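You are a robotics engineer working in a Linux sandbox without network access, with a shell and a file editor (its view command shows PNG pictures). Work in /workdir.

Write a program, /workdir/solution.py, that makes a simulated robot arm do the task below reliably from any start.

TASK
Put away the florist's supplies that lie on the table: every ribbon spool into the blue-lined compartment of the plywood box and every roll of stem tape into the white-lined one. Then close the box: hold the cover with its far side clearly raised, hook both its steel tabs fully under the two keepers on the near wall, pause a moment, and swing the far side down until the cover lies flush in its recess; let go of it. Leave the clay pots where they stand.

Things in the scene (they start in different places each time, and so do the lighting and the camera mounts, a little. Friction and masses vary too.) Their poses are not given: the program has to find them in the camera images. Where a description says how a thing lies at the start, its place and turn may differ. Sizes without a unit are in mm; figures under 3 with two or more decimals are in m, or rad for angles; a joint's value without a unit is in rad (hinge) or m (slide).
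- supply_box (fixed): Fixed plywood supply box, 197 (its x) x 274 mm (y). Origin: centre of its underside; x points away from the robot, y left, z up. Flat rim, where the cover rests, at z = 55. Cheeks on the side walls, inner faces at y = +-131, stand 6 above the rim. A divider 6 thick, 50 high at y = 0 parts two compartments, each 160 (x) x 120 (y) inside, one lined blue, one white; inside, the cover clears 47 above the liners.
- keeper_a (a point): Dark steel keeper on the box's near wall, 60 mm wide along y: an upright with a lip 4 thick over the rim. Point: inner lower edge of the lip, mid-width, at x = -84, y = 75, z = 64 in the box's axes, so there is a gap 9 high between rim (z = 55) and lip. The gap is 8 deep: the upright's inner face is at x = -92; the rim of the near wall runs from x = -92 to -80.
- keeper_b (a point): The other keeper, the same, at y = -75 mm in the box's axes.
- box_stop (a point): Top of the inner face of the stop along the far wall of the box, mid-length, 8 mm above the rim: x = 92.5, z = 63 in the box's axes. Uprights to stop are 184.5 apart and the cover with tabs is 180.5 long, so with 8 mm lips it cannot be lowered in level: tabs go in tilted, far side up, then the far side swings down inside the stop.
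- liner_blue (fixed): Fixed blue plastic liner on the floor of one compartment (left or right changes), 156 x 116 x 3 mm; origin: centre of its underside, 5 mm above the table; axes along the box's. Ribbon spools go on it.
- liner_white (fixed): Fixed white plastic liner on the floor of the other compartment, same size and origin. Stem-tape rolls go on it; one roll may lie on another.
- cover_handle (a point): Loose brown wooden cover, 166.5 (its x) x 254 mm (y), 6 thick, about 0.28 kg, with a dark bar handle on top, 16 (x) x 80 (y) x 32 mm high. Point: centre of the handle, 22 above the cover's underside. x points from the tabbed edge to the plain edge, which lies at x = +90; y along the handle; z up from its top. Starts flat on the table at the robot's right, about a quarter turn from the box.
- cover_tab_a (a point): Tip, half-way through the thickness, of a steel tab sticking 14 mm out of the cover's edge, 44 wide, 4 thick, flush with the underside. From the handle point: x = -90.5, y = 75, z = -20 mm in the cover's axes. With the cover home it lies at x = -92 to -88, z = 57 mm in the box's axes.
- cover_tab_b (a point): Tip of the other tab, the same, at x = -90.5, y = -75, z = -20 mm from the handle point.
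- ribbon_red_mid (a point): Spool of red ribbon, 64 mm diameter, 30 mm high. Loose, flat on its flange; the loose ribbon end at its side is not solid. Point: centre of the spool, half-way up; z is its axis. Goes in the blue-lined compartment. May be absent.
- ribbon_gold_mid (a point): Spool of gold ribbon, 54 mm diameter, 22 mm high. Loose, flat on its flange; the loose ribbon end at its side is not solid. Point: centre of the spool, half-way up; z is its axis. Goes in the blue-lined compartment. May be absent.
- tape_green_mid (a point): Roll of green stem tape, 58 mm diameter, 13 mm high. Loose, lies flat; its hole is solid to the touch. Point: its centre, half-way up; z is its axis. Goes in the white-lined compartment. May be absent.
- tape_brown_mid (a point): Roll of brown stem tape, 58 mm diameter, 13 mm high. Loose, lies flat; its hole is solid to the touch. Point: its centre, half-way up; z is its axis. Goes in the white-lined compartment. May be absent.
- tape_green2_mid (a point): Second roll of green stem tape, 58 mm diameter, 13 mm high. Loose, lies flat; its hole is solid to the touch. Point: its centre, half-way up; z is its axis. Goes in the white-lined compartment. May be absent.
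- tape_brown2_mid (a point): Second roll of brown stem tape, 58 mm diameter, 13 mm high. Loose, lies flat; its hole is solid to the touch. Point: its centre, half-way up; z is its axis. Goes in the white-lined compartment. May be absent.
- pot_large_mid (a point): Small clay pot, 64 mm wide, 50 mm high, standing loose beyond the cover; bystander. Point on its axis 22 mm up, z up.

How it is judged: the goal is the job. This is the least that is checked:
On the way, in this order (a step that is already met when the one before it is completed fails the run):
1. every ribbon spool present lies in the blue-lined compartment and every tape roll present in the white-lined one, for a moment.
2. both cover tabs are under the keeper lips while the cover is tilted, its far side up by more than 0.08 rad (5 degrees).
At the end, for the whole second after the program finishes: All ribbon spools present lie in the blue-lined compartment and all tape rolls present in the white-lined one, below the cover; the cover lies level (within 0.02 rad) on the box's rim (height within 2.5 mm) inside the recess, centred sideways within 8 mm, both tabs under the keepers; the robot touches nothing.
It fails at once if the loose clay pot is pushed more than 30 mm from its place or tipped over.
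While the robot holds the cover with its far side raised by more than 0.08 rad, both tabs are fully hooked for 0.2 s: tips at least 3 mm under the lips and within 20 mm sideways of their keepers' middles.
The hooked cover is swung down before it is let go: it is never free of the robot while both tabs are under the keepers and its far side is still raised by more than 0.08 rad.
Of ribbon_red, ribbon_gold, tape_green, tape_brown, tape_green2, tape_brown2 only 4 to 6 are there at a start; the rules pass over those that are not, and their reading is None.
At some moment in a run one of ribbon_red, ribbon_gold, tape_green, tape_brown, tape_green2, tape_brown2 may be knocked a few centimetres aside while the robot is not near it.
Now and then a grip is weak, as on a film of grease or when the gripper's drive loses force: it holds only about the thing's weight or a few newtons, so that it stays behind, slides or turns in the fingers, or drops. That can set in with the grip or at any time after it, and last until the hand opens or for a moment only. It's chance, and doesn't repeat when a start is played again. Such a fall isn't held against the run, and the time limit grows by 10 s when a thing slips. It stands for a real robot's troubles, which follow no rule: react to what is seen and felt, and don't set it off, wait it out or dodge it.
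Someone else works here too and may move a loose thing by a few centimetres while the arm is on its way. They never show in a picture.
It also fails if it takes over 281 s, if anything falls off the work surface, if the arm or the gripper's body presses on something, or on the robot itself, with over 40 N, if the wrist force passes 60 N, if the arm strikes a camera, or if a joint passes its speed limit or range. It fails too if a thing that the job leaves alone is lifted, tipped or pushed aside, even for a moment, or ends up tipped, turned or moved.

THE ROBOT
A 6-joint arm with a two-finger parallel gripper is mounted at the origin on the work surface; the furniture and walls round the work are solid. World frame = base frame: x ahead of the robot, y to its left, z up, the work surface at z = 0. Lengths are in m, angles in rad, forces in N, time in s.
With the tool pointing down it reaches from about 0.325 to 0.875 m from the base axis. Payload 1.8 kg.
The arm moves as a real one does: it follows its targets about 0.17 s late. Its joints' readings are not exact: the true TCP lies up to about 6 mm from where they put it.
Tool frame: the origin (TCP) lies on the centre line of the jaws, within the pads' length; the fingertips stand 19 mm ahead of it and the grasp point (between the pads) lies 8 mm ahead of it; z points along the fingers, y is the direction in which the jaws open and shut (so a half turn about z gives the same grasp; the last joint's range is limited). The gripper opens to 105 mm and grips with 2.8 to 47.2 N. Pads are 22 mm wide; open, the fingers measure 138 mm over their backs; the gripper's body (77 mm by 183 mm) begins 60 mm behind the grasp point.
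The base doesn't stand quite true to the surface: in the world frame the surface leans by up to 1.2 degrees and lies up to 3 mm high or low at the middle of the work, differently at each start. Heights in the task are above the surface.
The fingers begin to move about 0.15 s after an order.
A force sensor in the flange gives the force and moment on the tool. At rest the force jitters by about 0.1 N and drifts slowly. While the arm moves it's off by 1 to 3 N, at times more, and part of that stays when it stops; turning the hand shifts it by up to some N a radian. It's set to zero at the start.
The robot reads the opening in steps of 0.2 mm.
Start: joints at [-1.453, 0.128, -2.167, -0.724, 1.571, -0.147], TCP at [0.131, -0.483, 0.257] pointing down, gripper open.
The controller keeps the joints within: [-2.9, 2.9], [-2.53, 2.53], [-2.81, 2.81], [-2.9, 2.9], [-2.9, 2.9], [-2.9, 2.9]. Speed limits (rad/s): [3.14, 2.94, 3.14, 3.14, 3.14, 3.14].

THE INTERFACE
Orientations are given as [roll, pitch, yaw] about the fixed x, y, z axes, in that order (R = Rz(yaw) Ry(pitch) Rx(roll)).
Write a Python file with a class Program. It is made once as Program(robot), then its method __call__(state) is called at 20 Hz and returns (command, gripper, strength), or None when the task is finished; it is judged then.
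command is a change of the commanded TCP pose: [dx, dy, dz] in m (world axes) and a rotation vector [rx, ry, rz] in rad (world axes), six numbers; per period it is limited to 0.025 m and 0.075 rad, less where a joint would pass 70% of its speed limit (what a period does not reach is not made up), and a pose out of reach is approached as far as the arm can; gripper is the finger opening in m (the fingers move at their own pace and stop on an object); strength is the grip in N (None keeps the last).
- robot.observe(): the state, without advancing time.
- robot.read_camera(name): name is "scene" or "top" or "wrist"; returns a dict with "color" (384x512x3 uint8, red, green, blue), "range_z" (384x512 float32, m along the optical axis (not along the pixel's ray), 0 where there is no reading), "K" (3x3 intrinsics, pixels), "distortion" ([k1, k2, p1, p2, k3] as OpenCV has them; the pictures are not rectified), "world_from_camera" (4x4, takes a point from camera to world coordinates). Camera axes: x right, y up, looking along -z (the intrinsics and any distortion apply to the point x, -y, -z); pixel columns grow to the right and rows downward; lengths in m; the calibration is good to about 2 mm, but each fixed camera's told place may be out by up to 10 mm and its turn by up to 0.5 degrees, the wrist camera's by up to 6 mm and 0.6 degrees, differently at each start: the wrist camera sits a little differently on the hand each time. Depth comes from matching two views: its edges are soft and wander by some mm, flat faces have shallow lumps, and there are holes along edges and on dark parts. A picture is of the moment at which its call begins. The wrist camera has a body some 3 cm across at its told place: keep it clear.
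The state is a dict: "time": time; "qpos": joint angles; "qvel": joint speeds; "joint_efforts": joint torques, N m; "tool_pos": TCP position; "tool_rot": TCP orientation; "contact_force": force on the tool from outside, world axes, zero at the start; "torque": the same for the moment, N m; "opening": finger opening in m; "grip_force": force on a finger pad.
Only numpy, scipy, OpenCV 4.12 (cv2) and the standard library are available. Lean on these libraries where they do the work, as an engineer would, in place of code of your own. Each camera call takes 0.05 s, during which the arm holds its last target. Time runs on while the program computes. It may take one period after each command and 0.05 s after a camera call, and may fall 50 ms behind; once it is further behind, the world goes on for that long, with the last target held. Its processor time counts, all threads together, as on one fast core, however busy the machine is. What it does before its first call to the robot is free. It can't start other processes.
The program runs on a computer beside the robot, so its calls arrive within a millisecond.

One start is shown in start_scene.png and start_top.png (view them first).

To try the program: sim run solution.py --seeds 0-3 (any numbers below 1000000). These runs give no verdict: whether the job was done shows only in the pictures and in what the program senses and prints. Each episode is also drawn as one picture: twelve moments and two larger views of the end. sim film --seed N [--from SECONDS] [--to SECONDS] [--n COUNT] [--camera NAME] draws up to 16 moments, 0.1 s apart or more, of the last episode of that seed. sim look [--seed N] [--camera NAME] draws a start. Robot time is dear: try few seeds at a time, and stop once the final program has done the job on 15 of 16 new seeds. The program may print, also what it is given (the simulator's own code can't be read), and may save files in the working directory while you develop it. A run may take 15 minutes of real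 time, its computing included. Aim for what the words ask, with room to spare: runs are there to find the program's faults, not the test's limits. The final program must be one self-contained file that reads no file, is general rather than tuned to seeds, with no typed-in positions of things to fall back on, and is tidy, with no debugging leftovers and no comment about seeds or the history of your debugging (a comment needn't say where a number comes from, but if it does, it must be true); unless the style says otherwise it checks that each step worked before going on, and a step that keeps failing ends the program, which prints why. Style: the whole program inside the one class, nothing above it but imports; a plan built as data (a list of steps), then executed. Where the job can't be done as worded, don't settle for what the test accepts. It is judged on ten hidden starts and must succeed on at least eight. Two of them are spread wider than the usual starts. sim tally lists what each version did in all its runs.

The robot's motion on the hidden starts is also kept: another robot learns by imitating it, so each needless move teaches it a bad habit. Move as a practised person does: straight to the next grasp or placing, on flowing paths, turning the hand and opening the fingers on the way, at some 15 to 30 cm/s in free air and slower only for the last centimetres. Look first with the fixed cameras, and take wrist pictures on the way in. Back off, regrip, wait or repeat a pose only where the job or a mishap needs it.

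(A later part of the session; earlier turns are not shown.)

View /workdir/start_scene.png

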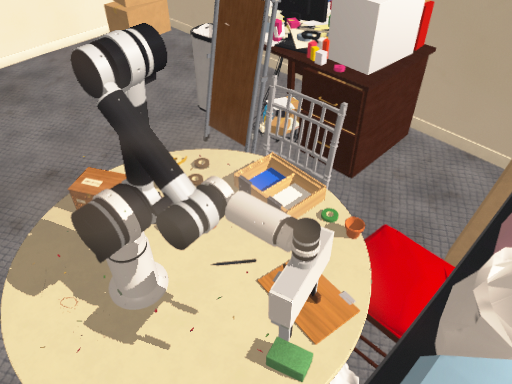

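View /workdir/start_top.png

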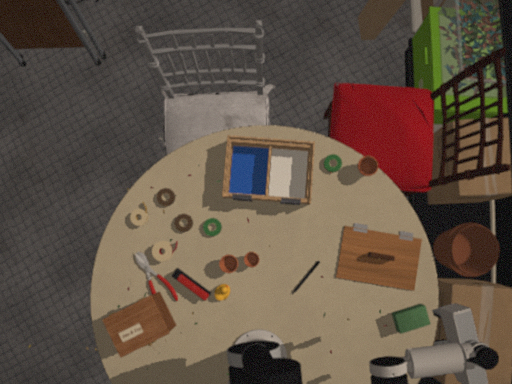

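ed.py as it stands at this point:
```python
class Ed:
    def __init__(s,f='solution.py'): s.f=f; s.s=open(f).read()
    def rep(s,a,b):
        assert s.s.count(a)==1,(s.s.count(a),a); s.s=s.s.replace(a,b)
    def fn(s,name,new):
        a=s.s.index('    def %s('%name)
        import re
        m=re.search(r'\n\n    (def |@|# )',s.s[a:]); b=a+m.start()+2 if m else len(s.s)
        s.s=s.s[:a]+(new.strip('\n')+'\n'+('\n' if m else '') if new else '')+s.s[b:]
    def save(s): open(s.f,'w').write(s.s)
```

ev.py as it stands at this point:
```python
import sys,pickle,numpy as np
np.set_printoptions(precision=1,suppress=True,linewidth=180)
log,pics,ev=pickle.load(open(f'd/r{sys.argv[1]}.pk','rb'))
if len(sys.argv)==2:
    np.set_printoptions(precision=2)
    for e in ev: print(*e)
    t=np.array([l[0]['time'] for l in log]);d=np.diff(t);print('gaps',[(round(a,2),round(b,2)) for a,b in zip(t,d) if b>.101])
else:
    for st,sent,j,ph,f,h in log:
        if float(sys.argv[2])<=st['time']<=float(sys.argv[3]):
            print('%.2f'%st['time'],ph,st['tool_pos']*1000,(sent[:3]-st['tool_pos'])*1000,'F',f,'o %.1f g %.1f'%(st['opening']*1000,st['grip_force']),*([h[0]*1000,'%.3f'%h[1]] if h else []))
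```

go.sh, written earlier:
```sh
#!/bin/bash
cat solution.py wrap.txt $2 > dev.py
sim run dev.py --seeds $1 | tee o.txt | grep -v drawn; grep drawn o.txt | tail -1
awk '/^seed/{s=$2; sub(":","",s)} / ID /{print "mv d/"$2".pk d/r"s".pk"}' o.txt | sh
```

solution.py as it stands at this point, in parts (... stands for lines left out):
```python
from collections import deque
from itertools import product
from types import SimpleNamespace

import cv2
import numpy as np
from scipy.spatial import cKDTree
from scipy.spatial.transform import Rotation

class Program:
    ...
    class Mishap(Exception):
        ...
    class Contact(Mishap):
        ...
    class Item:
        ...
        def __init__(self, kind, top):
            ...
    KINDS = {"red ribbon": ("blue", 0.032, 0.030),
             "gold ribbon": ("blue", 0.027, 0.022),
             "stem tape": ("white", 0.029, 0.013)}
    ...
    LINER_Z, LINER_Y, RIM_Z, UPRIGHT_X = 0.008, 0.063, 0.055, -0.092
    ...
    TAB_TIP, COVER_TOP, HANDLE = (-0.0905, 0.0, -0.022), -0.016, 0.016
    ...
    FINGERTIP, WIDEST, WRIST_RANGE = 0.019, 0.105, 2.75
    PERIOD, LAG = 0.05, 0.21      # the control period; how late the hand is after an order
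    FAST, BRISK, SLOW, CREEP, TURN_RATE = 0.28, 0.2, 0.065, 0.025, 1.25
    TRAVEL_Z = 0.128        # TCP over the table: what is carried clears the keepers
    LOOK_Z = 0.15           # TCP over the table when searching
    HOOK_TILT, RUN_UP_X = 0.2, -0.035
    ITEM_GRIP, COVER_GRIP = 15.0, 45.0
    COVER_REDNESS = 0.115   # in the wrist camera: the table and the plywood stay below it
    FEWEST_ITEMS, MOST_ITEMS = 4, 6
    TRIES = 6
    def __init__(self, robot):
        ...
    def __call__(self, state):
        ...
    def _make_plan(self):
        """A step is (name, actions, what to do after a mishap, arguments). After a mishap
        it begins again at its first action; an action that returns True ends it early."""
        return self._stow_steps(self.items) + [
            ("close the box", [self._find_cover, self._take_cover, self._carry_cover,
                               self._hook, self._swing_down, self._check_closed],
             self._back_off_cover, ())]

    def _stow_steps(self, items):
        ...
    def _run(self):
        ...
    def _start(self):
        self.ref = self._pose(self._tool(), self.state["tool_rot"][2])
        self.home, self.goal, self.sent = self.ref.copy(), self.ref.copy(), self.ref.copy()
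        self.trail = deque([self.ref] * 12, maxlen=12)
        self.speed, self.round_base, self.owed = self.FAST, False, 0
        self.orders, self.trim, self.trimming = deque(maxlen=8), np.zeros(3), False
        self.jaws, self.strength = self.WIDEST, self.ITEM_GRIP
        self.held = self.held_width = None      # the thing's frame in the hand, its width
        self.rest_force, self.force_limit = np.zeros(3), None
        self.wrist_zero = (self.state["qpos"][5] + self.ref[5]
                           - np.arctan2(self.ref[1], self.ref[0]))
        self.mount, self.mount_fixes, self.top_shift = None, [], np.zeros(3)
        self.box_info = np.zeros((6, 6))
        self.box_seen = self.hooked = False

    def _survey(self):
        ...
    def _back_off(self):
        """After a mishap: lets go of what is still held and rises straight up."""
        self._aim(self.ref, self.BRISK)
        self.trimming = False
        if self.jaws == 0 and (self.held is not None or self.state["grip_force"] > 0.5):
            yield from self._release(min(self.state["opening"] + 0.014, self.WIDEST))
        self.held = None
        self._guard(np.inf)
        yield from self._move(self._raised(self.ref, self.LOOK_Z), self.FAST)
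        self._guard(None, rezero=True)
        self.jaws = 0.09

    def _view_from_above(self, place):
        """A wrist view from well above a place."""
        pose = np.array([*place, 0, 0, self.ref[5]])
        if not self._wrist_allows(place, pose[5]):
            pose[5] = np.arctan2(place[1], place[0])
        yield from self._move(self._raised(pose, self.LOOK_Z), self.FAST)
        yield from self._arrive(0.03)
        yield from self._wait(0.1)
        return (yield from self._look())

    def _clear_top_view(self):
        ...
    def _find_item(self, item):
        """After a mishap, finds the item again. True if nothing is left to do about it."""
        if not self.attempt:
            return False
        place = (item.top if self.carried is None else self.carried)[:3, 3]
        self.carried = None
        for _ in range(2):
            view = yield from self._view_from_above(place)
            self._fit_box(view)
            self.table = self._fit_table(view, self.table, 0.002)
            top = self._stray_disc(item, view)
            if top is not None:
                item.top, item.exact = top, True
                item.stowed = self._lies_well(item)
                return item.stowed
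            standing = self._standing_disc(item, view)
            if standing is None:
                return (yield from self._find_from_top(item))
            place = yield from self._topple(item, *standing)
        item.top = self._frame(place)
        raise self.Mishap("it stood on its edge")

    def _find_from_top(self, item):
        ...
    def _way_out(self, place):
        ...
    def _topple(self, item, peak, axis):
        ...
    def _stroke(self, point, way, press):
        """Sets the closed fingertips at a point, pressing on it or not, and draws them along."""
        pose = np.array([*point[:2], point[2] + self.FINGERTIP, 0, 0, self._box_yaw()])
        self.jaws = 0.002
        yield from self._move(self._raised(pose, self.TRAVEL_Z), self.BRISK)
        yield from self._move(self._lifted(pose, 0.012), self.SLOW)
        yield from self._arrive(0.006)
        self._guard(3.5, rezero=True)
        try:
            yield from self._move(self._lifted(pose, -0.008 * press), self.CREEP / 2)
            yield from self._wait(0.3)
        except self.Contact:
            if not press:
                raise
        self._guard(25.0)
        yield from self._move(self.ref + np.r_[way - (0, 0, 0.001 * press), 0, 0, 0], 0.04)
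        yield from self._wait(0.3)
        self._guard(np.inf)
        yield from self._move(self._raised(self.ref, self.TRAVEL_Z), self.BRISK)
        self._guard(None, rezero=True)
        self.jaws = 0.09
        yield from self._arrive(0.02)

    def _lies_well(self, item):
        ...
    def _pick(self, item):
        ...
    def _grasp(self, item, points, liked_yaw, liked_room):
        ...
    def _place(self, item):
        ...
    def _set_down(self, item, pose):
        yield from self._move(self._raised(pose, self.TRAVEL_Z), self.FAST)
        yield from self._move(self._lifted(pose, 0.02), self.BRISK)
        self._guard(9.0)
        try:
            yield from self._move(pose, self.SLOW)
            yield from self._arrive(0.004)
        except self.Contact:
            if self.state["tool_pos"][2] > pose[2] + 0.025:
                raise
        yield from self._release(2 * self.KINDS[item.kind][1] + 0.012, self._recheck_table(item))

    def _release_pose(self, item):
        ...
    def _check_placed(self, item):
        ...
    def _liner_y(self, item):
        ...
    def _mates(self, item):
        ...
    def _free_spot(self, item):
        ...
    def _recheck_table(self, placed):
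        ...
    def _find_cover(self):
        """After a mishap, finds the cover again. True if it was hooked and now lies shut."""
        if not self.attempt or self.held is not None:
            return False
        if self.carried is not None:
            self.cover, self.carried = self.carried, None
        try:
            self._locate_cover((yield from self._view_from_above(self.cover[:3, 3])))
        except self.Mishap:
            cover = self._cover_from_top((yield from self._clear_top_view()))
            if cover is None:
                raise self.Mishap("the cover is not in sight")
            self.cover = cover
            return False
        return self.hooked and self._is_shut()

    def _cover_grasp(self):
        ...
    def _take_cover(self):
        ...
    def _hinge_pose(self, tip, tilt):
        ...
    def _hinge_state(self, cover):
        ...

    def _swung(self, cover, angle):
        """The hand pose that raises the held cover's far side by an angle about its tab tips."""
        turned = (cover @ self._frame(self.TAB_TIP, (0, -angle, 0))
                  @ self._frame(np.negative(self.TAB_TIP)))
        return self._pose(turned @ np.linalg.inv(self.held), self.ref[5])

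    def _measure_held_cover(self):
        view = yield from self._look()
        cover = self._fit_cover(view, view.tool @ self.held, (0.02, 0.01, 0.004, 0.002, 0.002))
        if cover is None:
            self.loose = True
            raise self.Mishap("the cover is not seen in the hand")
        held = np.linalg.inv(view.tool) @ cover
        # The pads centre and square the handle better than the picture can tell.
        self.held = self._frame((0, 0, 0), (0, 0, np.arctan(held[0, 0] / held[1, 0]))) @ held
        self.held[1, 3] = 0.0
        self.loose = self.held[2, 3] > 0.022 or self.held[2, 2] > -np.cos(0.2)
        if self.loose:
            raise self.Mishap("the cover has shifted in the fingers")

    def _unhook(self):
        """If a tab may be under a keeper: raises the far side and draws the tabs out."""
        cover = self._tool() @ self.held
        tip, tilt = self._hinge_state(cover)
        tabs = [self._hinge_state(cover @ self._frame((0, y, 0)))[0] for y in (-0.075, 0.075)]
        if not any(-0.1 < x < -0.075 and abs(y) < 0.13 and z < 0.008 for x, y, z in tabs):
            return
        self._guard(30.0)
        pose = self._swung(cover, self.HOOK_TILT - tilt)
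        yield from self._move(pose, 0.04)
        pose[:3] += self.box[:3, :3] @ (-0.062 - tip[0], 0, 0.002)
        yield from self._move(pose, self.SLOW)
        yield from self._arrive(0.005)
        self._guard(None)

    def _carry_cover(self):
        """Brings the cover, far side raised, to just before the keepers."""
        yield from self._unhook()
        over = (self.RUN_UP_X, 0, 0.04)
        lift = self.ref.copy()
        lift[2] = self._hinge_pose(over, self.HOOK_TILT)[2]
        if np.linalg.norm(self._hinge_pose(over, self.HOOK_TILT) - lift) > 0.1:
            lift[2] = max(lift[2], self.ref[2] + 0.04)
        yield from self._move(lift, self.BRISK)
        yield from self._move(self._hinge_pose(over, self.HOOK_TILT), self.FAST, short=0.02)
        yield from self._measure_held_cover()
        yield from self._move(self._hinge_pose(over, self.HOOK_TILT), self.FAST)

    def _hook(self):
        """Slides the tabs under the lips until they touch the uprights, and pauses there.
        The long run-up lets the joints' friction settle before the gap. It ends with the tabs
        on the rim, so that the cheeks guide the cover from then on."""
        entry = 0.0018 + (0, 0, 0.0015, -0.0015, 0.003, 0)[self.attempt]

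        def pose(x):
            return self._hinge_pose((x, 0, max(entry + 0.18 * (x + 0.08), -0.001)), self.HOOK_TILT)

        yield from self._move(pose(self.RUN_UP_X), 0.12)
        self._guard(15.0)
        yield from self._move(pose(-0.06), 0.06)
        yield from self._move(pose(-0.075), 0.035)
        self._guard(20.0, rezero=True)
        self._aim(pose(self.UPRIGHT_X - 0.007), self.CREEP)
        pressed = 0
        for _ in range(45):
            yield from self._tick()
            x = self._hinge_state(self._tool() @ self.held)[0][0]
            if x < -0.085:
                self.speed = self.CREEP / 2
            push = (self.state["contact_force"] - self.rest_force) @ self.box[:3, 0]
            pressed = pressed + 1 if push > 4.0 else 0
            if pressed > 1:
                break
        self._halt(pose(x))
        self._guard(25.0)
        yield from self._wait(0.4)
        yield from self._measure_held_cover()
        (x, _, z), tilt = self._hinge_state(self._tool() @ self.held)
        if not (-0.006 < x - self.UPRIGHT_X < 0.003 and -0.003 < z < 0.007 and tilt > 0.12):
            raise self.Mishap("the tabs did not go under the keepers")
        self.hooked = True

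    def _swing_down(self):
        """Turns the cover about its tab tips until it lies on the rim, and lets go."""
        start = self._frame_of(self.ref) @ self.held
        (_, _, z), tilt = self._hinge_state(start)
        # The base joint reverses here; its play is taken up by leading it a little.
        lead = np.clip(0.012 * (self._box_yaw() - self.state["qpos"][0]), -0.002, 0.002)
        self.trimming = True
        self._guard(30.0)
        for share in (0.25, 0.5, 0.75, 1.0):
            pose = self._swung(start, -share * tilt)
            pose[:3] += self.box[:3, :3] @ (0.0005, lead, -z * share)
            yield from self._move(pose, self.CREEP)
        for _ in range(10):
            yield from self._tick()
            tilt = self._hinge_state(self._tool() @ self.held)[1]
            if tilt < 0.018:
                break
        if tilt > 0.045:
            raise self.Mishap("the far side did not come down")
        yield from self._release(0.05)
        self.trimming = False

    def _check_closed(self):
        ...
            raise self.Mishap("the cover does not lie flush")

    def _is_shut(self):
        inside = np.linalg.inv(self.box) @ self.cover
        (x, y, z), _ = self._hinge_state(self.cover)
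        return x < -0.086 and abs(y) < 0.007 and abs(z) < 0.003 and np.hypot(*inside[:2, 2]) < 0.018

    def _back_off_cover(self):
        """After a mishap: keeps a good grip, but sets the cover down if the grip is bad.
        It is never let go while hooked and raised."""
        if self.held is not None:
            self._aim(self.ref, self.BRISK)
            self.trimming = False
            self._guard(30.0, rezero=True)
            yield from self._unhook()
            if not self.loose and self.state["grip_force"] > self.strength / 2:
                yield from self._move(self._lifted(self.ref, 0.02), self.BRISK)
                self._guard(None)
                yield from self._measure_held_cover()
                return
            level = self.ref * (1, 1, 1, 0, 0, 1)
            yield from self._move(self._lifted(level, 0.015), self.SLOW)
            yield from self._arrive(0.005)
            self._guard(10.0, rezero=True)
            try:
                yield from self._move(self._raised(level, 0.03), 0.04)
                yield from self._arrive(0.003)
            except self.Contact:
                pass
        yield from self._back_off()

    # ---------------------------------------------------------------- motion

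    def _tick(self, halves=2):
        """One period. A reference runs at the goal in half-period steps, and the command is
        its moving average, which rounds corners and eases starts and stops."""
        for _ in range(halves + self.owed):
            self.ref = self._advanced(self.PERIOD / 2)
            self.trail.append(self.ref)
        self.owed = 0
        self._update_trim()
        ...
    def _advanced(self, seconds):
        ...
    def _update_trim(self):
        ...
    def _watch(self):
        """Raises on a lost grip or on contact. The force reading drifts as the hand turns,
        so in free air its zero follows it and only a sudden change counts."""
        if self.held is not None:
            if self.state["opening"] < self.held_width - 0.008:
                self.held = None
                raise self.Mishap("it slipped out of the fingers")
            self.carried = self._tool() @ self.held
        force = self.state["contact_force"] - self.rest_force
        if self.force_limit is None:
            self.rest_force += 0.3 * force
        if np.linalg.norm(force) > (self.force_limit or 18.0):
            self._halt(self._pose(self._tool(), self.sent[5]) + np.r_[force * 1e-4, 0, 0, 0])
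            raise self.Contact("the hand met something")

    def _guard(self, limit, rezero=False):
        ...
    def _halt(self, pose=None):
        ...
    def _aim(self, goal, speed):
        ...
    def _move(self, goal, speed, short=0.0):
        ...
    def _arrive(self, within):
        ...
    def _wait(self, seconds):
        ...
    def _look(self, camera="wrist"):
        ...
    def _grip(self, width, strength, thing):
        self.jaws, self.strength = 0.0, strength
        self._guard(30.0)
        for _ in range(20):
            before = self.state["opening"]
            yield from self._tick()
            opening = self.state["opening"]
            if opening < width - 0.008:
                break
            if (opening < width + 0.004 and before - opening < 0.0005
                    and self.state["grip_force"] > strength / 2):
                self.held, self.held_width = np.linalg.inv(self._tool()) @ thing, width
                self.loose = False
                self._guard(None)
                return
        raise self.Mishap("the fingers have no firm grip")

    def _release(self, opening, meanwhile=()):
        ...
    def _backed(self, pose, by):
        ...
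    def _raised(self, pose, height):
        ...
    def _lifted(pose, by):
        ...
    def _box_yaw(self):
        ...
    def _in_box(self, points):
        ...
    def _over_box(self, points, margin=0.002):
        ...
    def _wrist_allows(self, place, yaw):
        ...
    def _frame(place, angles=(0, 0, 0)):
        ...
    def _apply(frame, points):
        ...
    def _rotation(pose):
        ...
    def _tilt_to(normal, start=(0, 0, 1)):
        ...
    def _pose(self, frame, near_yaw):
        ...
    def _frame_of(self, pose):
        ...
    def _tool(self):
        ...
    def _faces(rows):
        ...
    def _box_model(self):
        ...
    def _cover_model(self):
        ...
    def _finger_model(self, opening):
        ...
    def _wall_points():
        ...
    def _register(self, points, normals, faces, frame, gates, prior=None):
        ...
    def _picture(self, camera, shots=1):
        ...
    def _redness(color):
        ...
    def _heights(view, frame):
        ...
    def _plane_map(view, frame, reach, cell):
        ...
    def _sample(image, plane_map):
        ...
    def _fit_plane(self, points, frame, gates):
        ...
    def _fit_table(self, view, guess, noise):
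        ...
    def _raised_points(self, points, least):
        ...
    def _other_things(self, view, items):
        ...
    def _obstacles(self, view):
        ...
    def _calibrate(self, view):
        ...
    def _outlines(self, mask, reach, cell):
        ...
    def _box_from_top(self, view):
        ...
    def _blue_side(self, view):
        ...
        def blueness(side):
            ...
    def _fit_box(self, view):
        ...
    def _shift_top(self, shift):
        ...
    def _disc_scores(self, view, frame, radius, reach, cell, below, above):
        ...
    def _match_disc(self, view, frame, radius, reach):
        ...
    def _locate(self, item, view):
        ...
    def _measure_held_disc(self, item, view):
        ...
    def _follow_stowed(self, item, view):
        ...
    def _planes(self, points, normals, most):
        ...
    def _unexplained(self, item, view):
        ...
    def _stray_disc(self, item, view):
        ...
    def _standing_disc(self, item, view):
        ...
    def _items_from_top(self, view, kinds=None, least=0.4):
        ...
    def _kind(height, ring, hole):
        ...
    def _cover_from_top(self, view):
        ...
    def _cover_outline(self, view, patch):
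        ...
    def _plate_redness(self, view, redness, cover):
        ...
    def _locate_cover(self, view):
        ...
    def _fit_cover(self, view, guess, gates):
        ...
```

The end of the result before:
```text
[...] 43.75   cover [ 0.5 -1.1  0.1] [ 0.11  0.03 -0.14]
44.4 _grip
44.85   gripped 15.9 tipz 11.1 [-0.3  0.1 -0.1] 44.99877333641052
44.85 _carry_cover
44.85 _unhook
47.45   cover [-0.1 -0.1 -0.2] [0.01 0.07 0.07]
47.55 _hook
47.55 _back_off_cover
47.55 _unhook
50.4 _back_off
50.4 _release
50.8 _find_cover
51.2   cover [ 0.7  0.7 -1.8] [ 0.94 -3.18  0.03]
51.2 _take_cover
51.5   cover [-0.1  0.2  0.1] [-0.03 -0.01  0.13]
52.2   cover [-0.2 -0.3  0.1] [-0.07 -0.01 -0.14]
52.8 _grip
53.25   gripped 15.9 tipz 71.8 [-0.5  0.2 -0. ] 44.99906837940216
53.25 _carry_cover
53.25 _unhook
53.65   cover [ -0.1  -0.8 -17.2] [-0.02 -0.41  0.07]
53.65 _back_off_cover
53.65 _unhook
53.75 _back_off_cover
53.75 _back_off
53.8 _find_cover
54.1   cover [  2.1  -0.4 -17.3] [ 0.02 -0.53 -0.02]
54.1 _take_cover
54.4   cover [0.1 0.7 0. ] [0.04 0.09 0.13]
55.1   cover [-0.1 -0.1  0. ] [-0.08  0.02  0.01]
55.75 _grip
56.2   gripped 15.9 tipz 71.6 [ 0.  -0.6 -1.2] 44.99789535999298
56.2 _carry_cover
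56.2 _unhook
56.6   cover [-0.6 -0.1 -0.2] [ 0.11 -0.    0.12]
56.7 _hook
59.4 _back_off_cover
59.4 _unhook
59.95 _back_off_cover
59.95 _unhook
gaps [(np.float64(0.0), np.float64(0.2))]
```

```bash
cd /workdir && cp solution.py bak_a.py && cat > e1.py <<'EOF'
from ed import Ed
e=Ed()
e.rep("TRIES = 6","TRIES = 8")
e.rep("""        self.box_seen = self.hooked = False
""","""        self.box_seen = self.hooked = False
        self.entries = cycle((0.0018, 0.0018, 0.0033, 0.0003, 0.0048))
""")
e.rep("from itertools import product","from itertools import cycle, product")
e.rep("""        entry = 0.0018 + (0, 0, 0.0015, -0.0015, 0.003, 0)[self.attempt]
""","""        entry = next(self.entries)      # the tabs' height over the rim; varied after misses
""")
e.rep('''    def _view_from_above(self, place):''','''    def _view_from_above(self, place, height):''')
e.rep('''        yield from self._move(self._raised(pose, self.LOOK_Z), self.FAST)
        yield from self._arrive(0.03)''','''        yield from self._move(self._raised(pose, height), self.FAST)
        yield from self._arrive(0.03)''')
e.rep("view = yield from self._view_from_above(place)","view = yield from self._view_from_above(place, self.LOOK_Z)")
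e.rep('''        try:
            self._locate_cover((yield from self._view_from_above(self.cover[:3, 3])))
''','''        place = self.cover[:3, 3]
        height = self.LOOK_Z + self.RIM_Z * self._over_box(place)
        try:
            self._locate_cover((yield from self._view_from_above(place, height)))
''')
e.rep('''        self.held = None
        self._guard(np.inf)
        yield from self._move(self._raised(self.ref, self.LOOK_Z), self.FAST)
        self._guard(None, rezero=True)
        self.jaws = 0.09
''','''        self.held = None
        self._guard(np.inf)
        yield from self._move(self._raised(self.ref, self.LOOK_Z), self.FAST)
        self._guard(None, rezero=True)
        self.jaws = 0.09
''')
e.fn('_measure_held_cover','''
    def _measure_held_cover(self):
        """Updates how the cover sits in the hand; raises if it has slid or turned too far."""
        view = yield from self._look()
        cover = self._fit_cover(view, view.tool @ self.held, (0.02, 0.01, 0.004, 0.002, 0.002))
        if cover is None:
            raise self.Mishap("the cover is not seen in the hand")
        held = np.linalg.inv(view.tool) @ cover
        # The pads centre and square the handle better than the picture can tell.
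        self.held = self._frame((0, 0, 0), (0, 0, np.arctan(held[0, 0] / held[1, 0]))) @ held
        self.held[1, 3] = 0.0
        if self.held[2, 3] > 0.02 or abs(self.held[0, 2]) > 0.2 or abs(self.held[1, 2]) > 0.06:
            raise self.Mishap("the cover has shifted in the fingers")

    def _check_cover_grip(self):
        yield from self._measure_held_cover()
        if self.state["grip_force"] < self.strength / 2:
            raise self.Mishap("the grip on the cover has gone weak")
''')
e.rep('''        yield from self._measure_held_cover()
        yield from self._move(self._hinge_pose(over''','''        yield from self._check_cover_grip()
        yield from self._move(self._hinge_pose(over''')
e.fn('_back_off_cover','''
    def _back_off_cover(self):
        """After a mishap: lifts the cover clear if the grip is good, or else lays it down."""
        if self.held is not None:
            self._aim(self.ref, self.BRISK)
            self.trimming = False
            self._guard(35.0)
            try:
                yield from self._check_cover_grip()
                yield from self._unhook()
                yield from self._move(self._lifted(self.ref, 0.02), self.SLOW)
                self._guard(None)
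                return
            except self.Mishap:
                if self.held is not None:
                    yield from self._lay_down()
        yield from self._back_off()

    def _lay_down(self):
        """Levels and lowers the cover until it rests: it must not be let go while raised."""
        cover = self._tool() @ self.held
        strain = np.linalg.norm(self.state["contact_force"] - self.rest_force)
        self._guard(min(strain + 8.0, 35.0))
        with suppress(self.Mishap):
            yield from self._move(self._swung(cover, -self._hinge_state(cover)[1]), self.CREEP)
            self._guard(8.0)
            yield from self._move(self._raised(self.ref, 0.03), self.CREEP)
            yield from self._arrive(0.003)
''')
e.rep("from collections import deque\n","from collections import deque\nfrom contextlib import suppress\n")
e.rep("                self.loose = False\n","")
e.rep('''            if self.state["opening"] < self.held_width - 0.008:
                self.held = None
                raise self.Mishap("it slipped out of the fingers")
''','''            if self.state["opening"] < self.held_width - 0.008:
                self.held = None
                raise self.Mishap("it slipped out of the fingers")
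''')
e.rep("        self._guard(30.0)\n        pose = self._swung(cover, self.HOOK_TILT - tilt)\n        yield from self._move(pose, 0.04)","        self._guard(25.0)\n        pose = self._swung(cover, self.HOOK_TILT - tilt)\n        yield from self._move(pose, self.CREEP)")
e.rep("        yield from self._move(pose, self.SLOW)\n        yield from self._arrive(0.005)\n        self._guard(None)","        yield from self._move(pose, 0.04)\n        yield from self._arrive(0.005)\n        self._guard(None)")
e.save()
EOF
python3 e1.py; grep -n loose solution.py; python3 ev.py 0 58.6 60.5
cat > inj5.txt <<'EOF'

Logged=Program
class Program(Logged):
    def _start(s):
        super()._start(); s.left=0; s.stage=0; s.mode=MODES[int(open('/workdir/ctr').read())%len(MODES)]
        n=int(open('/workdir/ctr').read()); open('/workdir/ctr','w').write(str(n+1)); print('MODE',s.mode)
    def inject(s,out):
        where,how,n=s.mode
        if s.stage==0 and s.held is not None:
            (x,y,z),t=Base._hinge_state(s,s._tool()@s.held)
            hit={'hook':s.phase=='_hook' and x<-.088 and z<.005,'runup':s.phase=='_hook' and x<-.06,'swing':s.phase=='_swing_down' and t<.17,'carry':s.phase in('_carry_cover','_unhook') and abs(y)<.1,'mid':s.phase in('_carry_cover','_unhook') and abs(y)<.22}[where]
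            if hit: s.stage=1; s.left=n; print('%.1f INJECT'%s.state['time'])
        if s.left:
            s.left-=1
            if s.jaws>0 and how=='weak': s.left=0; return out
            return (out[0],.04,out[2]) if how=='open' else (out[0],out[1],2.8)
        return out
EOF
```

```text
460:        loose = [item for item in self.items if not item.stowed and item is not placed]
466:                 for item, disc in product(loose, seen)]
469:            if item in loose and disc in seen and (apart < 0.03 or apart < 0.12 and alike):
470:                loose.remove(item)
1073:        Low, thin traces are left out: they are blurred edges and loose ribbon ends."""
58.60 _hook [528.1  -7.4 104.1] [-5.   1.2 -1. ] F [-0.2  0.2  0.5] o 15.9 g 45.0 [-85.1  -0.4   0.8] 0.200
58.65 _hook [526.8  -7.3 104. ] [-4.8  1.2 -0.9] F [-0.4 -0.1  0.7] o 15.9 g 45.0 [-86.4  -0.4   0.7] 0.200
58.70 _hook [525.6  -7.1 103.8] [-4.5  1.1 -0.9] F [-0.5 -0.1  0.5] o 15.9 g 45.0 [-87.6  -0.4   0.6] 0.200
58.75 _hook [524.4  -6.9 103.7] [-4.1  1.1 -0.8] F [-0.3 -0.2  0.2] o 15.9 g 45.0 [-88.8  -0.4   0.5] 0.199
58.80 _hook [523.2  -6.7 103.6] [-3.8  1.1 -0.8] F [-0.4 -0.2  0.4] o 15.9 g 45.0 [-90.   -0.4   0.3] 0.199
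58.85 _hook [522.2  -6.6 103.5] [-3.4  1.  -0.8] F [-0.   0.3  0. ] o 15.9 g 45.0 [-91.   -0.4   0.3] 0.199
58.90 _hook [521.3  -6.5 103.5] [-3.1  1.  -0.8] F [ 1.4  0.1 -0.1] o 15.9 g 45.0 [-91.9  -0.4   0.2] 0.200
58.95 _hook [520.8  -6.4 103.8] [-3.2  1.  -1.2] F [ 1.7 -0.3  1.7] o 19.9 g 0.5 [-92.3  -0.4   0.4] 0.201
59.00 _hook [520.1  -6.3 103.8] [-3.1  1.  -1.2] F [ 0.2 -0.4  2.3] o 27.5 g 0.2 [-93.1  -0.4   0.4] 0.201
59.05 _hook [519.3  -6.2 103.7] [-2.9  1.  -1.1] F [-0.2  0.2  2.8] o 35.2 g 0.0 [-93.9  -0.4   0.2] 0.201
59.10 _hook [518.5  -6.1 103.5] [-2.7  0.9 -1. ] F [-0.3 -0.5  2.7] o 38.4 g 0.0 [-94.7  -0.4   0.1] 0.201
59.15 _hook [517.8  -6.  103.4] [-2.5  0.9 -1. ] F [-0.1 -0.3  2.9] o 39.4 g 0.0 [-95.4  -0.4   0.1] 0.200
59.20 _hook [517.2  -5.9 103.4] [-2.3  0.9 -1. ] F [0.  0.1 2.7] o 39.8 g 0.0 [-96.   -0.4   0. ] 0.200
59.25 _hook [516.6  -5.8 103.3] [-2.   0.8 -0.9] F [-0.2 -0.1  2.5] o 40.0 g 0.0 [-96.7  -0.4  -0. ] 0.200
59.30 _hook [516.   -5.7 103.3] [-1.6  0.8 -0.9] F [0.  0.1 2.3] o 40.0 g 0.0 [-97.2  -0.4  -0.1] 0.200
59.35 _hook [515.7  -5.7 103.4] [-1.4  0.7 -1.1] F [11.1 -1.8  2.5] o 35.8 g 7.6 [-97.5  -0.4   0. ] 0.201
59.40 _unhook [518.   -6.1 106.5] [ 2.7 -0.3  1.2] F [0. 0. 0.] o 28.3 g 14.9 [-94.6  -0.4   2.1] 0.213
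59.45 _unhook [520.6  -6.5 110. ] [-0.3  0.2 -2.8] F [14.7 -1.8  8.5] o 19.7 g 23.4 [-91.2  -0.4   4.5] 0.227
59.50 _unhook [522.3  -6.8 111.4] [-1.9  0.4 -4.5] F [ 1.9  1.3 -2.7] o 15.3 g 44.7 [-89.3  -0.4   5.4] 0.233
59.55 _unhook [522.2  -6.8 111.4] [-1.3  0.4 -4.9] F [ 0.4  1.6 -1.6] o 15.3 g 44.5 [-89.4  -0.4   5.5] 0.232
59.60 _unhook [522.4  -6.8 111.2] [-0.4  0.2 -5. ] F [-2.8  2.3 -2.2] o 15.3 g 44.5 [-89.3  -0.4   5.4] 0.231
59.65 _unhook [522.6  -6.9 111. ] [ 1.1  0.  -5.1] F [-4.4  3.  -3.1] o 15.3 g 44.5 [-89.3  -0.4   5.4] 0.228
59.70 _unhook [522.8  -6.9 110.6] [ 3.2 -0.3 -4.8] F [-6.   3.2 -4.1] o 15.3 g 44.7 [-89.2  -0.4   5.2] 0.225
59.75 _unhook [523.1  -6.9 110. ] [ 5.9 -0.7 -4. ] F [-8.5  3.5 -4.3] o 15.3 g 45.0 [-89.   -0.4   4.9] 0.222
59.80 _unhook [523.6  -7.  109. ] [ 8.6 -1.  -2.9] F [-13.2   3.7  -5. ] o 15.3 g 45.4 [-88.7  -0.4   4.3] 0.217
59.85 _unhook [524.2  -7.1 107.7] [11.2 -1.4 -1.4] F [-17.9   4.7  -6.3] o 15.3 g 46.1 [-88.4  -0.5   3.5] 0.212
59.90 _unhook [524.9  -7.3 106.3] [13.8 -1.7  0.2] F [-25.    4.4  -7.6] o 15.3 g 46.9 [-88.   -0.5   2.6] 0.205
59.95 _unhook [526.1  -7.5 105.4] [-3.   0.3 -0.2] F [0. 0. 0.] o 15.3 g 47.4 [-87.   -0.6   2.1] 0.201
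60.00 _unhook [528.6  -7.9 105.4] [-4.9  0.7 -0.2] F [ 2.4 -0.2 -4.1] o 15.3 g 47.1 [-84.5  -0.6   2.2] 0.200
60.05 _unhook [529.3  -8.1 105.4] [-4.8  0.7 -0.1] F [-3.2  0.   0.1] o 15.3 g 47.4 [-83.8  -0.7   2.2] 0.199
60.10 _unhook [529.   -8.  105.4] [-2.9  0.5 -0. ] F [ 5.8 -0.9 -4.5] o 15.3 g 47.1 [-84.1  -0.7   2.2] 0.200
60.15 _unhook [527.7  -8.  105.4] [0.4 0.2 0.1] F [ 5.9 -0.2 -3.8] o 15.3 g 47.1 [-85.4  -0.8   2.1] 0.200
60.20 _unhook [526.7  -8.  105.4] [ 3.9 -0.1  0.3] F [ 5.8  0.2 -2.5] o 15.3 g 47.2 [-86.3  -1.    2.1] 0.201
60.25 _unhook [526.6  -8.  105.4] [ 6.9 -0.5  0.5] F [ 4.7  0.4 -2.1] o 15.3 g 47.3 [-86.4  -1.    2.1] 0.201
60.30 _unhook [526.6  -8.  105.4] [10.  -1.   0.7] F [ 4.3  0.3 -1.9] o 15.3 g 47.3 [-86.4  -1.    2.1] 0.201
60.35 _unhook [526.6  -8.  105.4] [13.1 -1.4  1. ] F [-0.   0.4 -0.8] o 15.3 g 47.3 [-86.4  -1.    2.1] 0.201
60.40 _unhook [527.7  -8.2 105.4] [15.2 -1.7  1.2] F [-0.2  0.2 -0. ] o 15.3 g 47.4 [-85.3  -1.    2.1] 0.200
60.45 _unhook [529.4  -8.5 105.3] [13.5 -1.4  1.3] F [-29.4   3.1  21.6] o 15.3 g 48.6 [-83.7  -1.    2.2] 0.198
```

```bash
cd /workdir && echo 0 > ctr && (cat conly.txt; echo "MODES=[('hook','open',8),('hook','weak',12),('runup','weak',200),('swing','weak',200),('carry','weak',200),('carry','open',8)]"; cat inj5.txt) > x.txt && ./go.sh 0-5 x.txt
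```

```text
seed 0: ran (23.6 s)
  peaks (forces smoothed over 0.04 s; joint_speed as a share of its limit): {'wrist_N': 40.79, 'joint_speed': 0.48}
  printed:
    MODE ('hook', 'open', 8)
    10.8 INJECT
    11.5 s, close the box: the hand met something.
    final tip [-92.3  -0.7  -0.2] 0.0001
    Done: the supplies are stowed and the box is closed.
    ID 0231521a items 4
seed 1: ran (15.18 s, 0.08 s of it while the program computed)
  peaks (forces smoothed over 0.04 s; joint_speed as a share of its limit): {'wrist_N': 12.28, 'joint_speed': 0.5}
  printed:
    MODE ('runup', 'weak', 200)
    9.9 INJECT
    final tip [-92.5  -1.9  -0.2] 0.0003
    Done: the supplies are stowed and the box is closed.
    ID 024b588a items 6
seed 2: ran (15.65 s)
  peaks (forces smoothed over 0.04 s; joint_speed as a share of its limit): {'wrist_N': 21.74, 'joint_speed': 0.56}
  printed:
    MODE ('hook', 'weak', 12)
    11.4 INJECT
    final tip [-92.3  -1.7   0. ] 0.0001
    Done: the supplies are stowed and the box is closed.
    ID 02119254 items 6
seed 3: ran (15.4 s)
  peaks (forces smoothed over 0.04 s; joint_speed as a share of its limit): {'wrist_N': 12.71, 'joint_speed': 0.54}; upsets: ['ribbon_red was moved 25 mm at 1.7 s']
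  printed:
    MODE ('swing', 'weak', 200)
    12.4 INJECT
    final tip [-92.7  -2.1  -0.6] 0.0034
    Done: the supplies are stowed and the box is closed.
    ID 020565f7 items 5
seed 4: ran (22.35 s)
  peaks (forces smoothed over 0.04 s; joint_speed as a share of its limit): {'wrist_N': 23.82, 'joint_speed': 0.31}
  printed:
    MODE ('carry', 'weak', 200)
    8.1 INJECT
    8.8 s, close the box: the grip on the cover has gone weak.
    final tip [-93.3  -1.2   0.2] -0.0046
    Done: the supplies are stowed and the box is closed.
    ID 0245cb8a items 4
seed 5: ran (19.35 s)
  peaks (forces smoothed over 0.04 s; joint_speed as a share of its limit): {'wrist_N': 24.18, 'joint_speed': 0.56}
  printed:
    MODE ('carry', 'open', 8)
    8.7 INJECT
    9.4 s, close the box: the hand met something.
    final tip [-92.7  -0.8  -0. ] -0.0019
    Done: the supplies are stowed and the box is closed.
    ID 0208f8a9 items 5
6 run
seed 5 drawn, picture: /workdir/pics/film_69_5.png
```

```bash
cd /workdir && python3 ev.py 0 | tail -32; python3 ev.py 0 11.2 17.5 | awk 'NR%2==0'; python3 ev.py 4 | tail -24
```

View /workdir/pics/film_69_5.png

```text
2.6   box [529.9  -4.3   1.4] [ 0.92  0.47 -8.04]
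2.95   box [530.   -4.5   1.1] [ 0.85  0.49 -8.09]
2.95 _find_cover
2.95 _take_cover
4.35   cover [-9.5  3.  -0.1] [0.18 0.67 1.01]
5.05   cover [ 0.5 -0.9  0.2] [ 0.02  0.07 -0.2 ]
5.65 _grip
6.1   gripped 15.9 tipz 9.6 [ 0.6  1.2 -0. ] 44.99490022659302
6.1 _carry_cover
6.1 _unhook
8.7   cover [ 0.2  0.3 -0.2] [0.05 0.06 0.25]
8.8 _hook
11.5 _back_off_cover
12.3 _back_off
12.3 _release
12.65 _find_cover
13.25   cover [ -2.1   0.1 -20.6] [-0.31  7.48 -0.09]
13.25 _take_cover
13.35   cover [ 0.1 -0.  -0. ] [ 0.08 -0.12  0.07]
14.05   cover [ 0.2  0.1 -0.1] [-0.1   0.07  0.12]
14.7 _grip
15.15   gripped 15.9 tipz 64.9 [-0.3 -0.3 -1.2] 45.00036835670471
15.15 _carry_cover
15.15 _unhook
17.25   cover [ 0.1  0.3 -0.2] [ 0.02 -0.03  0.08]
17.35 _hook
20.1   cover [-0.2 -0.1 -0. ] [ 0.03 -0.33  0.08]
20.1 _swing_down
21.25 _release
21.45 _check_closed
22.15   cover [ 0.4  0.2 -2. ] [-0.48  1.    0.11]
gaps [(np.float64(0.0), np.float64(0.2))]
11.25 _hook [518.6  -4.6 105.2] [-3.   0.4 -2.2] F [-0.1 -0.2  2.3] o 39.4 g 0.0 [-94.8   0.    1.2] 0.203
11.35 _hook [517.3  -4.4 105.1] [-2.4  0.3 -2.2] F [-0.4 -0.1  2.3] o 40.0 g 0.0 [-96.1   0.    1.1] 0.203
11.45 _hook [516.2  -4.2 105.1] [-1.7  0.2 -2.2] F [-0.3 -0.   2.1] o 35.8 g 0.0 [-97.2   0.    1. ] 0.203
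11.55 _back_off_cover [520.6  -5.  111.1] [ 4.1 -0.5  1.9] F [40.8 -5.2 20.2] o 19.7 g 22.1 [-91.6  -0.    5.1] 0.227
11.65 _back_off_cover [522.2  -5.2 113. ] [ 2.8 -0.3 -0.9] F [22.3 -2.7  8.4] o 14.7 g 44.2 [-89.7  -0.1   6.5] 0.233
11.75 _back_off_cover [522.4  -5.2 112.9] [ 2.9 -0.3 -2.6] F [12.  -2.   3.2] o 14.7 g 43.9 [-89.8  -0.1   6.9] 0.227
11.85 _back_off_cover [523.   -5.3 112.2] [ 2.9 -0.3 -4.3] F [10.  -1.4  2.6] o 14.7 g 43.8 [-89.7  -0.2   7. ] 0.217
11.95 _back_off_cover [523.8  -5.4 110.8] [ 2.6 -0.2 -5.3] F [11.6 -1.   2.3] o 14.7 g 43.8 [-89.6  -0.2   6.9] 0.201
12.05 _back_off_cover [524.9  -5.6 109.1] [ 2.1 -0.1 -6. ] F [11.5 -0.3  2.4] o 14.7 g 43.8 [-89.5  -0.2   7. ] 0.180
12.15 _back_off_cover [525.9  -5.7 107.2] [ 1.6 -0.  -6.6] F [13.5 -0.2  3.1] o 14.7 g 43.8 [-89.5  -0.2   7.1] 0.157
12.25 _back_off_cover [527.1  -6.  106.9] [ 0.9  0.2 -8.7] F [-9.7  1.8 33.1] o 14.9 g 44.5 [-89.1  -0.2   8.3] 0.139
12.35 _release [529.1  -6.3 106.7] [-2.2  0.3  3.8] F [-10.3   1.4  37.7] o 15.1 g 45.0
12.45 _release [528.7  -6.2 107.4] [-1.7  0.3  3.2] F [ 0.4 -0.5  4.8] o 15.1 g 44.0
12.55 _release [526.6  -5.9 107.9] [ 0.4 -0.1  8.5] F [-0.4 -0.2  0.3] o 25.1 g 0.0
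12.65 _find_cover [526.2  -5.8 109.9] [ 0.8 -0.1 21.6] F [0. 0. 0.] o 28.3 g 0.0
12.75 _find_cover [526.8  -5.9 117.1] [ 0.6  0.  38.8] F [-0.5 -0.1  0.3] o 28.7 g 0.0
12.85 _find_cover [522.9  -5.3 127.6] [ 5.2 -0.6 54.3] F [-0.8 -0.  -0.5] o 33.0 g 0.0
12.95 _find_cover [522.9  -5.4 148.3] [ 5.9 -0.4 50.7] F [ 0.1 -0.4  0.5] o 49.6 g 0.0
13.05 _find_cover [525.8  -7.1 175.2] [ 3.3  1.2 31.6] F [ 0.3 -0.2  0.9] o 68.3 g 0.0
13.15 _find_cover [527.6  -8.3 196.1] [ 1.5  2.5 11.2] F [ 0.6 -0.2  0.6] o 85.6 g 0.0
13.25 _take_cover [527.8  -8.9 205.9] [1.9 2.6 3.9] F [-0.2  0.1  0.2] o 89.4 g 0.0
13.45 _take_cover [527.2  -8.  206.7] [ 3.   1.2 -2.1] F [-0.5  0.4 -0.1] o 90.0 g 0.0
13.55 _take_cover [528.6  -8.1 207.9] [  1.9   1.1 -15.4] F [-0.   0.1 -0.2] o 78.2 g 0.0
13.65 _take_cover [529.4  -7.3 206.8] [  1.    0.5 -34.6] F [-0.7  0.  -0.6] o 59.9 g 0.0
13.75 _take_cover [534.6  -7.6 200.6] [ -4.5   1.1 -48.1] F [0.4 0.2 1.1] o 51.3 g 0.0
13.85 _take_cover [535.2  -7.5 182.3] [ -5.1   1.2 -47.7] F [-0.2  0.3 -0.1] o 50.0 g 0.0
13.95 _take_cover [534.6  -7.3 161.3] [ -4.6   1.2 -40. ] F [-0.9  0.1 -0.4] o 50.0 g 0.0
14.05 _take_cover [534.   -7.2 142.6] [ -4.1   1.2 -33.2] F [-0.2  0.7 -1. ] o 50.0 g 0.0
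14.20 _take_cover [533.3  -7.1 122.4] [ -3.4   1.2 -19.5] F [ 0.3  0.4 -1.3] o 50.0 g 0.0
14.30 _take_cover [533.4  -7.  114.9] [ -3.5   1.3 -18.5] F [ 0.5  0.4 -0.5] o 50.0 g 0.0
14.40 _take_cover [532.5  -6.8 107.6] [ -2.6   1.2 -17.1] F [ 0.9 -0.5 -0.9] o 50.0 g 0.0
14.50 _take_cover [531.5  -6.6  99.9] [ -1.6   1.1 -13.2] F [ 0.4  0.7 -0.4] o 50.0 g 0.0
14.60 _take_cover [530.7  -6.5  92.9] [-0.7  1.  -8. ] F [ 0.5  0.5 -0.8] o 50.0 g 0.0
14.70 _grip [530.1  -6.4  88.2] [-0.2  0.9 -3.3] F [ 0.5  0.1 -1. ] o 50.0 g 0.0
14.80 _grip [530.   -6.4  86.2] [-0.1  0.9 -1.3] F [ 0.3 -0.  -0.9] o 50.0 g 0.0
14.90 _grip [530.2  -6.4  86.1] [-0.2  0.9 -1.3] F [ 0.1 -0.1 -0.7] o 45.8 g 0.0
15.00 _grip [530.3  -6.4  86.3] [-0.3  0.9 -1.4] F [ 0.3  0.  -0.9] o 29.3 g 0.0
15.10 _grip [530.3  -6.1  86.3] [-0.3  0.6 -1.4] F [ 1.1 -0.4 -1.5] o 15.9 g 45.0
15.20 _unhook [530.2  -5.6  86.2] [-0.5  0.2 -0.9] F [-0.  -0.8 -1. ] o 15.9 g 45.0 [-91.2  -0.1  -0.2] -0.000
15.30 _unhook [530.2  -5.6  86.3] [-0.9  0.1  0.3] F [ 0.5 -0.1 -2.9] o 15.9 g 45.0 [-91.2  -0.1  -0.2] 0.001
15.40 _unhook [529.8  -5.5  86.6] [-1.4  0.1  2.1] F [ 0.3 -0.2 -1.2] o 15.9 g 45.0 [-91.4  -0.1  -0.5] 0.007
15.50 _unhook [529.4  -5.4  87.8] [-1.8  0.1  3.2] F [ 0.6 -0.3 -1.4] o 15.9 g 45.0 [-91.4  -0.1  -0.5] 0.020
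15.60 _unhook [528.7  -5.3  89.7] [-2.   0.1  3.6] F [ 1.1 -0.6 -1.9] o 15.9 g 45.0 [-91.5  -0.1  -0.4] 0.040
15.70 _unhook [527.8  -5.2  91.7] [-2.   0.   3.9] F [ 0.8  0.2 -2.1] o 15.9 g 45.0 [-91.7  -0.1  -0.4] 0.063
15.80 _unhook [526.7  -5.   93.9] [-1.9 -0.1  4.1] F [ 0.7  0.3 -3. ] o 15.9 g 45.0 [-91.8  -0.1  -0.4] 0.087
15.90 _unhook [525.8  -4.9  96.1] [-1.8 -0.2  4.2] F [ 0.9  0.2 -3.4] o 15.9 g 45.0 [-91.9  -0.1  -0.3] 0.111
16.00 _unhook [524.8  -4.6  98.4] [-1.4 -0.4  3.8] F [ 1.2 -0.1 -3.4] o 15.9 g 45.0 [-91.8  -0.1  -0.1] 0.136
16.10 _unhook [523.9  -4.3 100.5] [ 0.5 -0.9  2.9] F [ 1.6  0.  -3.6] o 15.9 g 45.0 [-91.8   0.2  -0. ] 0.159
16.20 _unhook [523.4  -4.  102. ] [ 3.7 -1.5  2. ] F [ 0.5 -0.2 -4.3] o 15.9 g 45.0 [-91.5   0.4  -0.1] 0.177
16.30 _unhook [524.3  -3.9 103. ] [ 6.7 -2.2  1.2] F [ 1.  -0.4 -4. ] o 15.9 g 45.0 [-90.1   0.7  -0.1] 0.189
16.40 _unhook [524.5  -3.8 102.7] [10.4 -2.9  1.8] F [ 0.5 -0.4 -1.6] o 15.9 g 45.0 [-89.8   0.8  -0.5] 0.191
16.50 _unhook [528.1  -4.2 104.4] [10.8 -3.1  0.3] F [ 0.3  0.4 -4.2] o 15.9 g 45.0 [-86.    1.    0.6] 0.198
16.60 _unhook [533.7  -5.  105.9] [ 9.1 -2.8 -1. ] F [ 0.3 -0.  -3.6] o 15.9 g 45.0 [-80.    0.9   1.8] 0.203
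16.70 _unhook [538.1  -5.7 106. ] [ 8.6 -2.7 -0.8] F [ 0.   0.4 -4. ] o 15.9 g 45.0 [-75.6   0.9   2. ] 0.202
16.80 _unhook [542.3  -6.4 106.1] [ 7.3 -2.4 -0.7] F [ 0.7  0.6 -3.7] o 15.9 g 45.0 [-71.4   0.9   2.2] 0.201
16.90 _unhook [546.2  -7.9 106.2] [ 5.  -1.2 -0.8] F [ 1.2  0.2 -3.7] o 15.9 g 45.0 [-67.4   0.1   2.4] 0.201
17.00 _unhook [549.   -8.9 106.3] [ 2.4 -0.1  3.3] F [ 0.4 -0.1 -2.6] o 15.9 g 45.0 [-64.4  -0.5   2.5] 0.201
17.10 _unhook [550.3  -9.3 105.9] [ 1.2  0.3 14.4] F [ 0.5  0.4 -0.9] o 15.9 g 45.0 [-63.3  -0.7   2.4] 0.198
17.20 _unhook [549.   -9.2 105.3] [10.5 -1.2 30.4] F [ 0.1 -0.2 -1.7] o 15.9 g 45.0 [-65.1  -0.7   2.7] 0.187
17.35 _hook [553.4 -10.  121.9] [17.1 -2.4 20.6] F [ 0.2 -0.1 -0.2] o 15.9 g 45.0 [-60.2  -0.4  18.9] 0.190
17.45 _hook [561.  -11.2 134.5] [16.6 -2.5  3.8] F [-0.1  0.   0. ] o 15.9 g 45.0 [-52.3  -0.2  30.9] 0.198
6.15 _carry_cover
6.15 _unhook
8.8   cover [ 0.1 -0.1 -2.4] [-0.14  0.11  0.08]
8.8 _back_off_cover
8.9   cover [-0.3  0.1  0.1] [-0.12  0.    0.2 ]
12.45 _back_off
12.45 _release
12.85 _find_cover
13.45   cover [1.  1.  0.2] [-2.4  -0.31  0.14]
13.45 _take_cover
13.6   cover [ 0.  -0.2 -0.1] [ 0.06 -0.06 -0.06]
14.3   cover [-0.1 -1.2  0.1] [ 0.04 -0.07 -0.14]
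14.95 _grip
15.4   gripped 15.9 tipz 80.2 [-0.3 -1.  -0.3] 44.998100996017456
15.4 _carry_cover
15.4 _unhook
15.95   cover [-0.1  0.1  0.2] [-0.05  0.06  0.26]
16.05 _hook
18.85   cover [-0.3 -0.  -0.2] [ 0.06 -0.54  0.15]
18.85 _swing_down
20.0 _release
20.2 _check_closed
20.95   cover [-0.4 -0.8  0.1] [-0.38  1.22 -0.02]
gaps [(np.float64(0.0), np.float64(0.2))]
```

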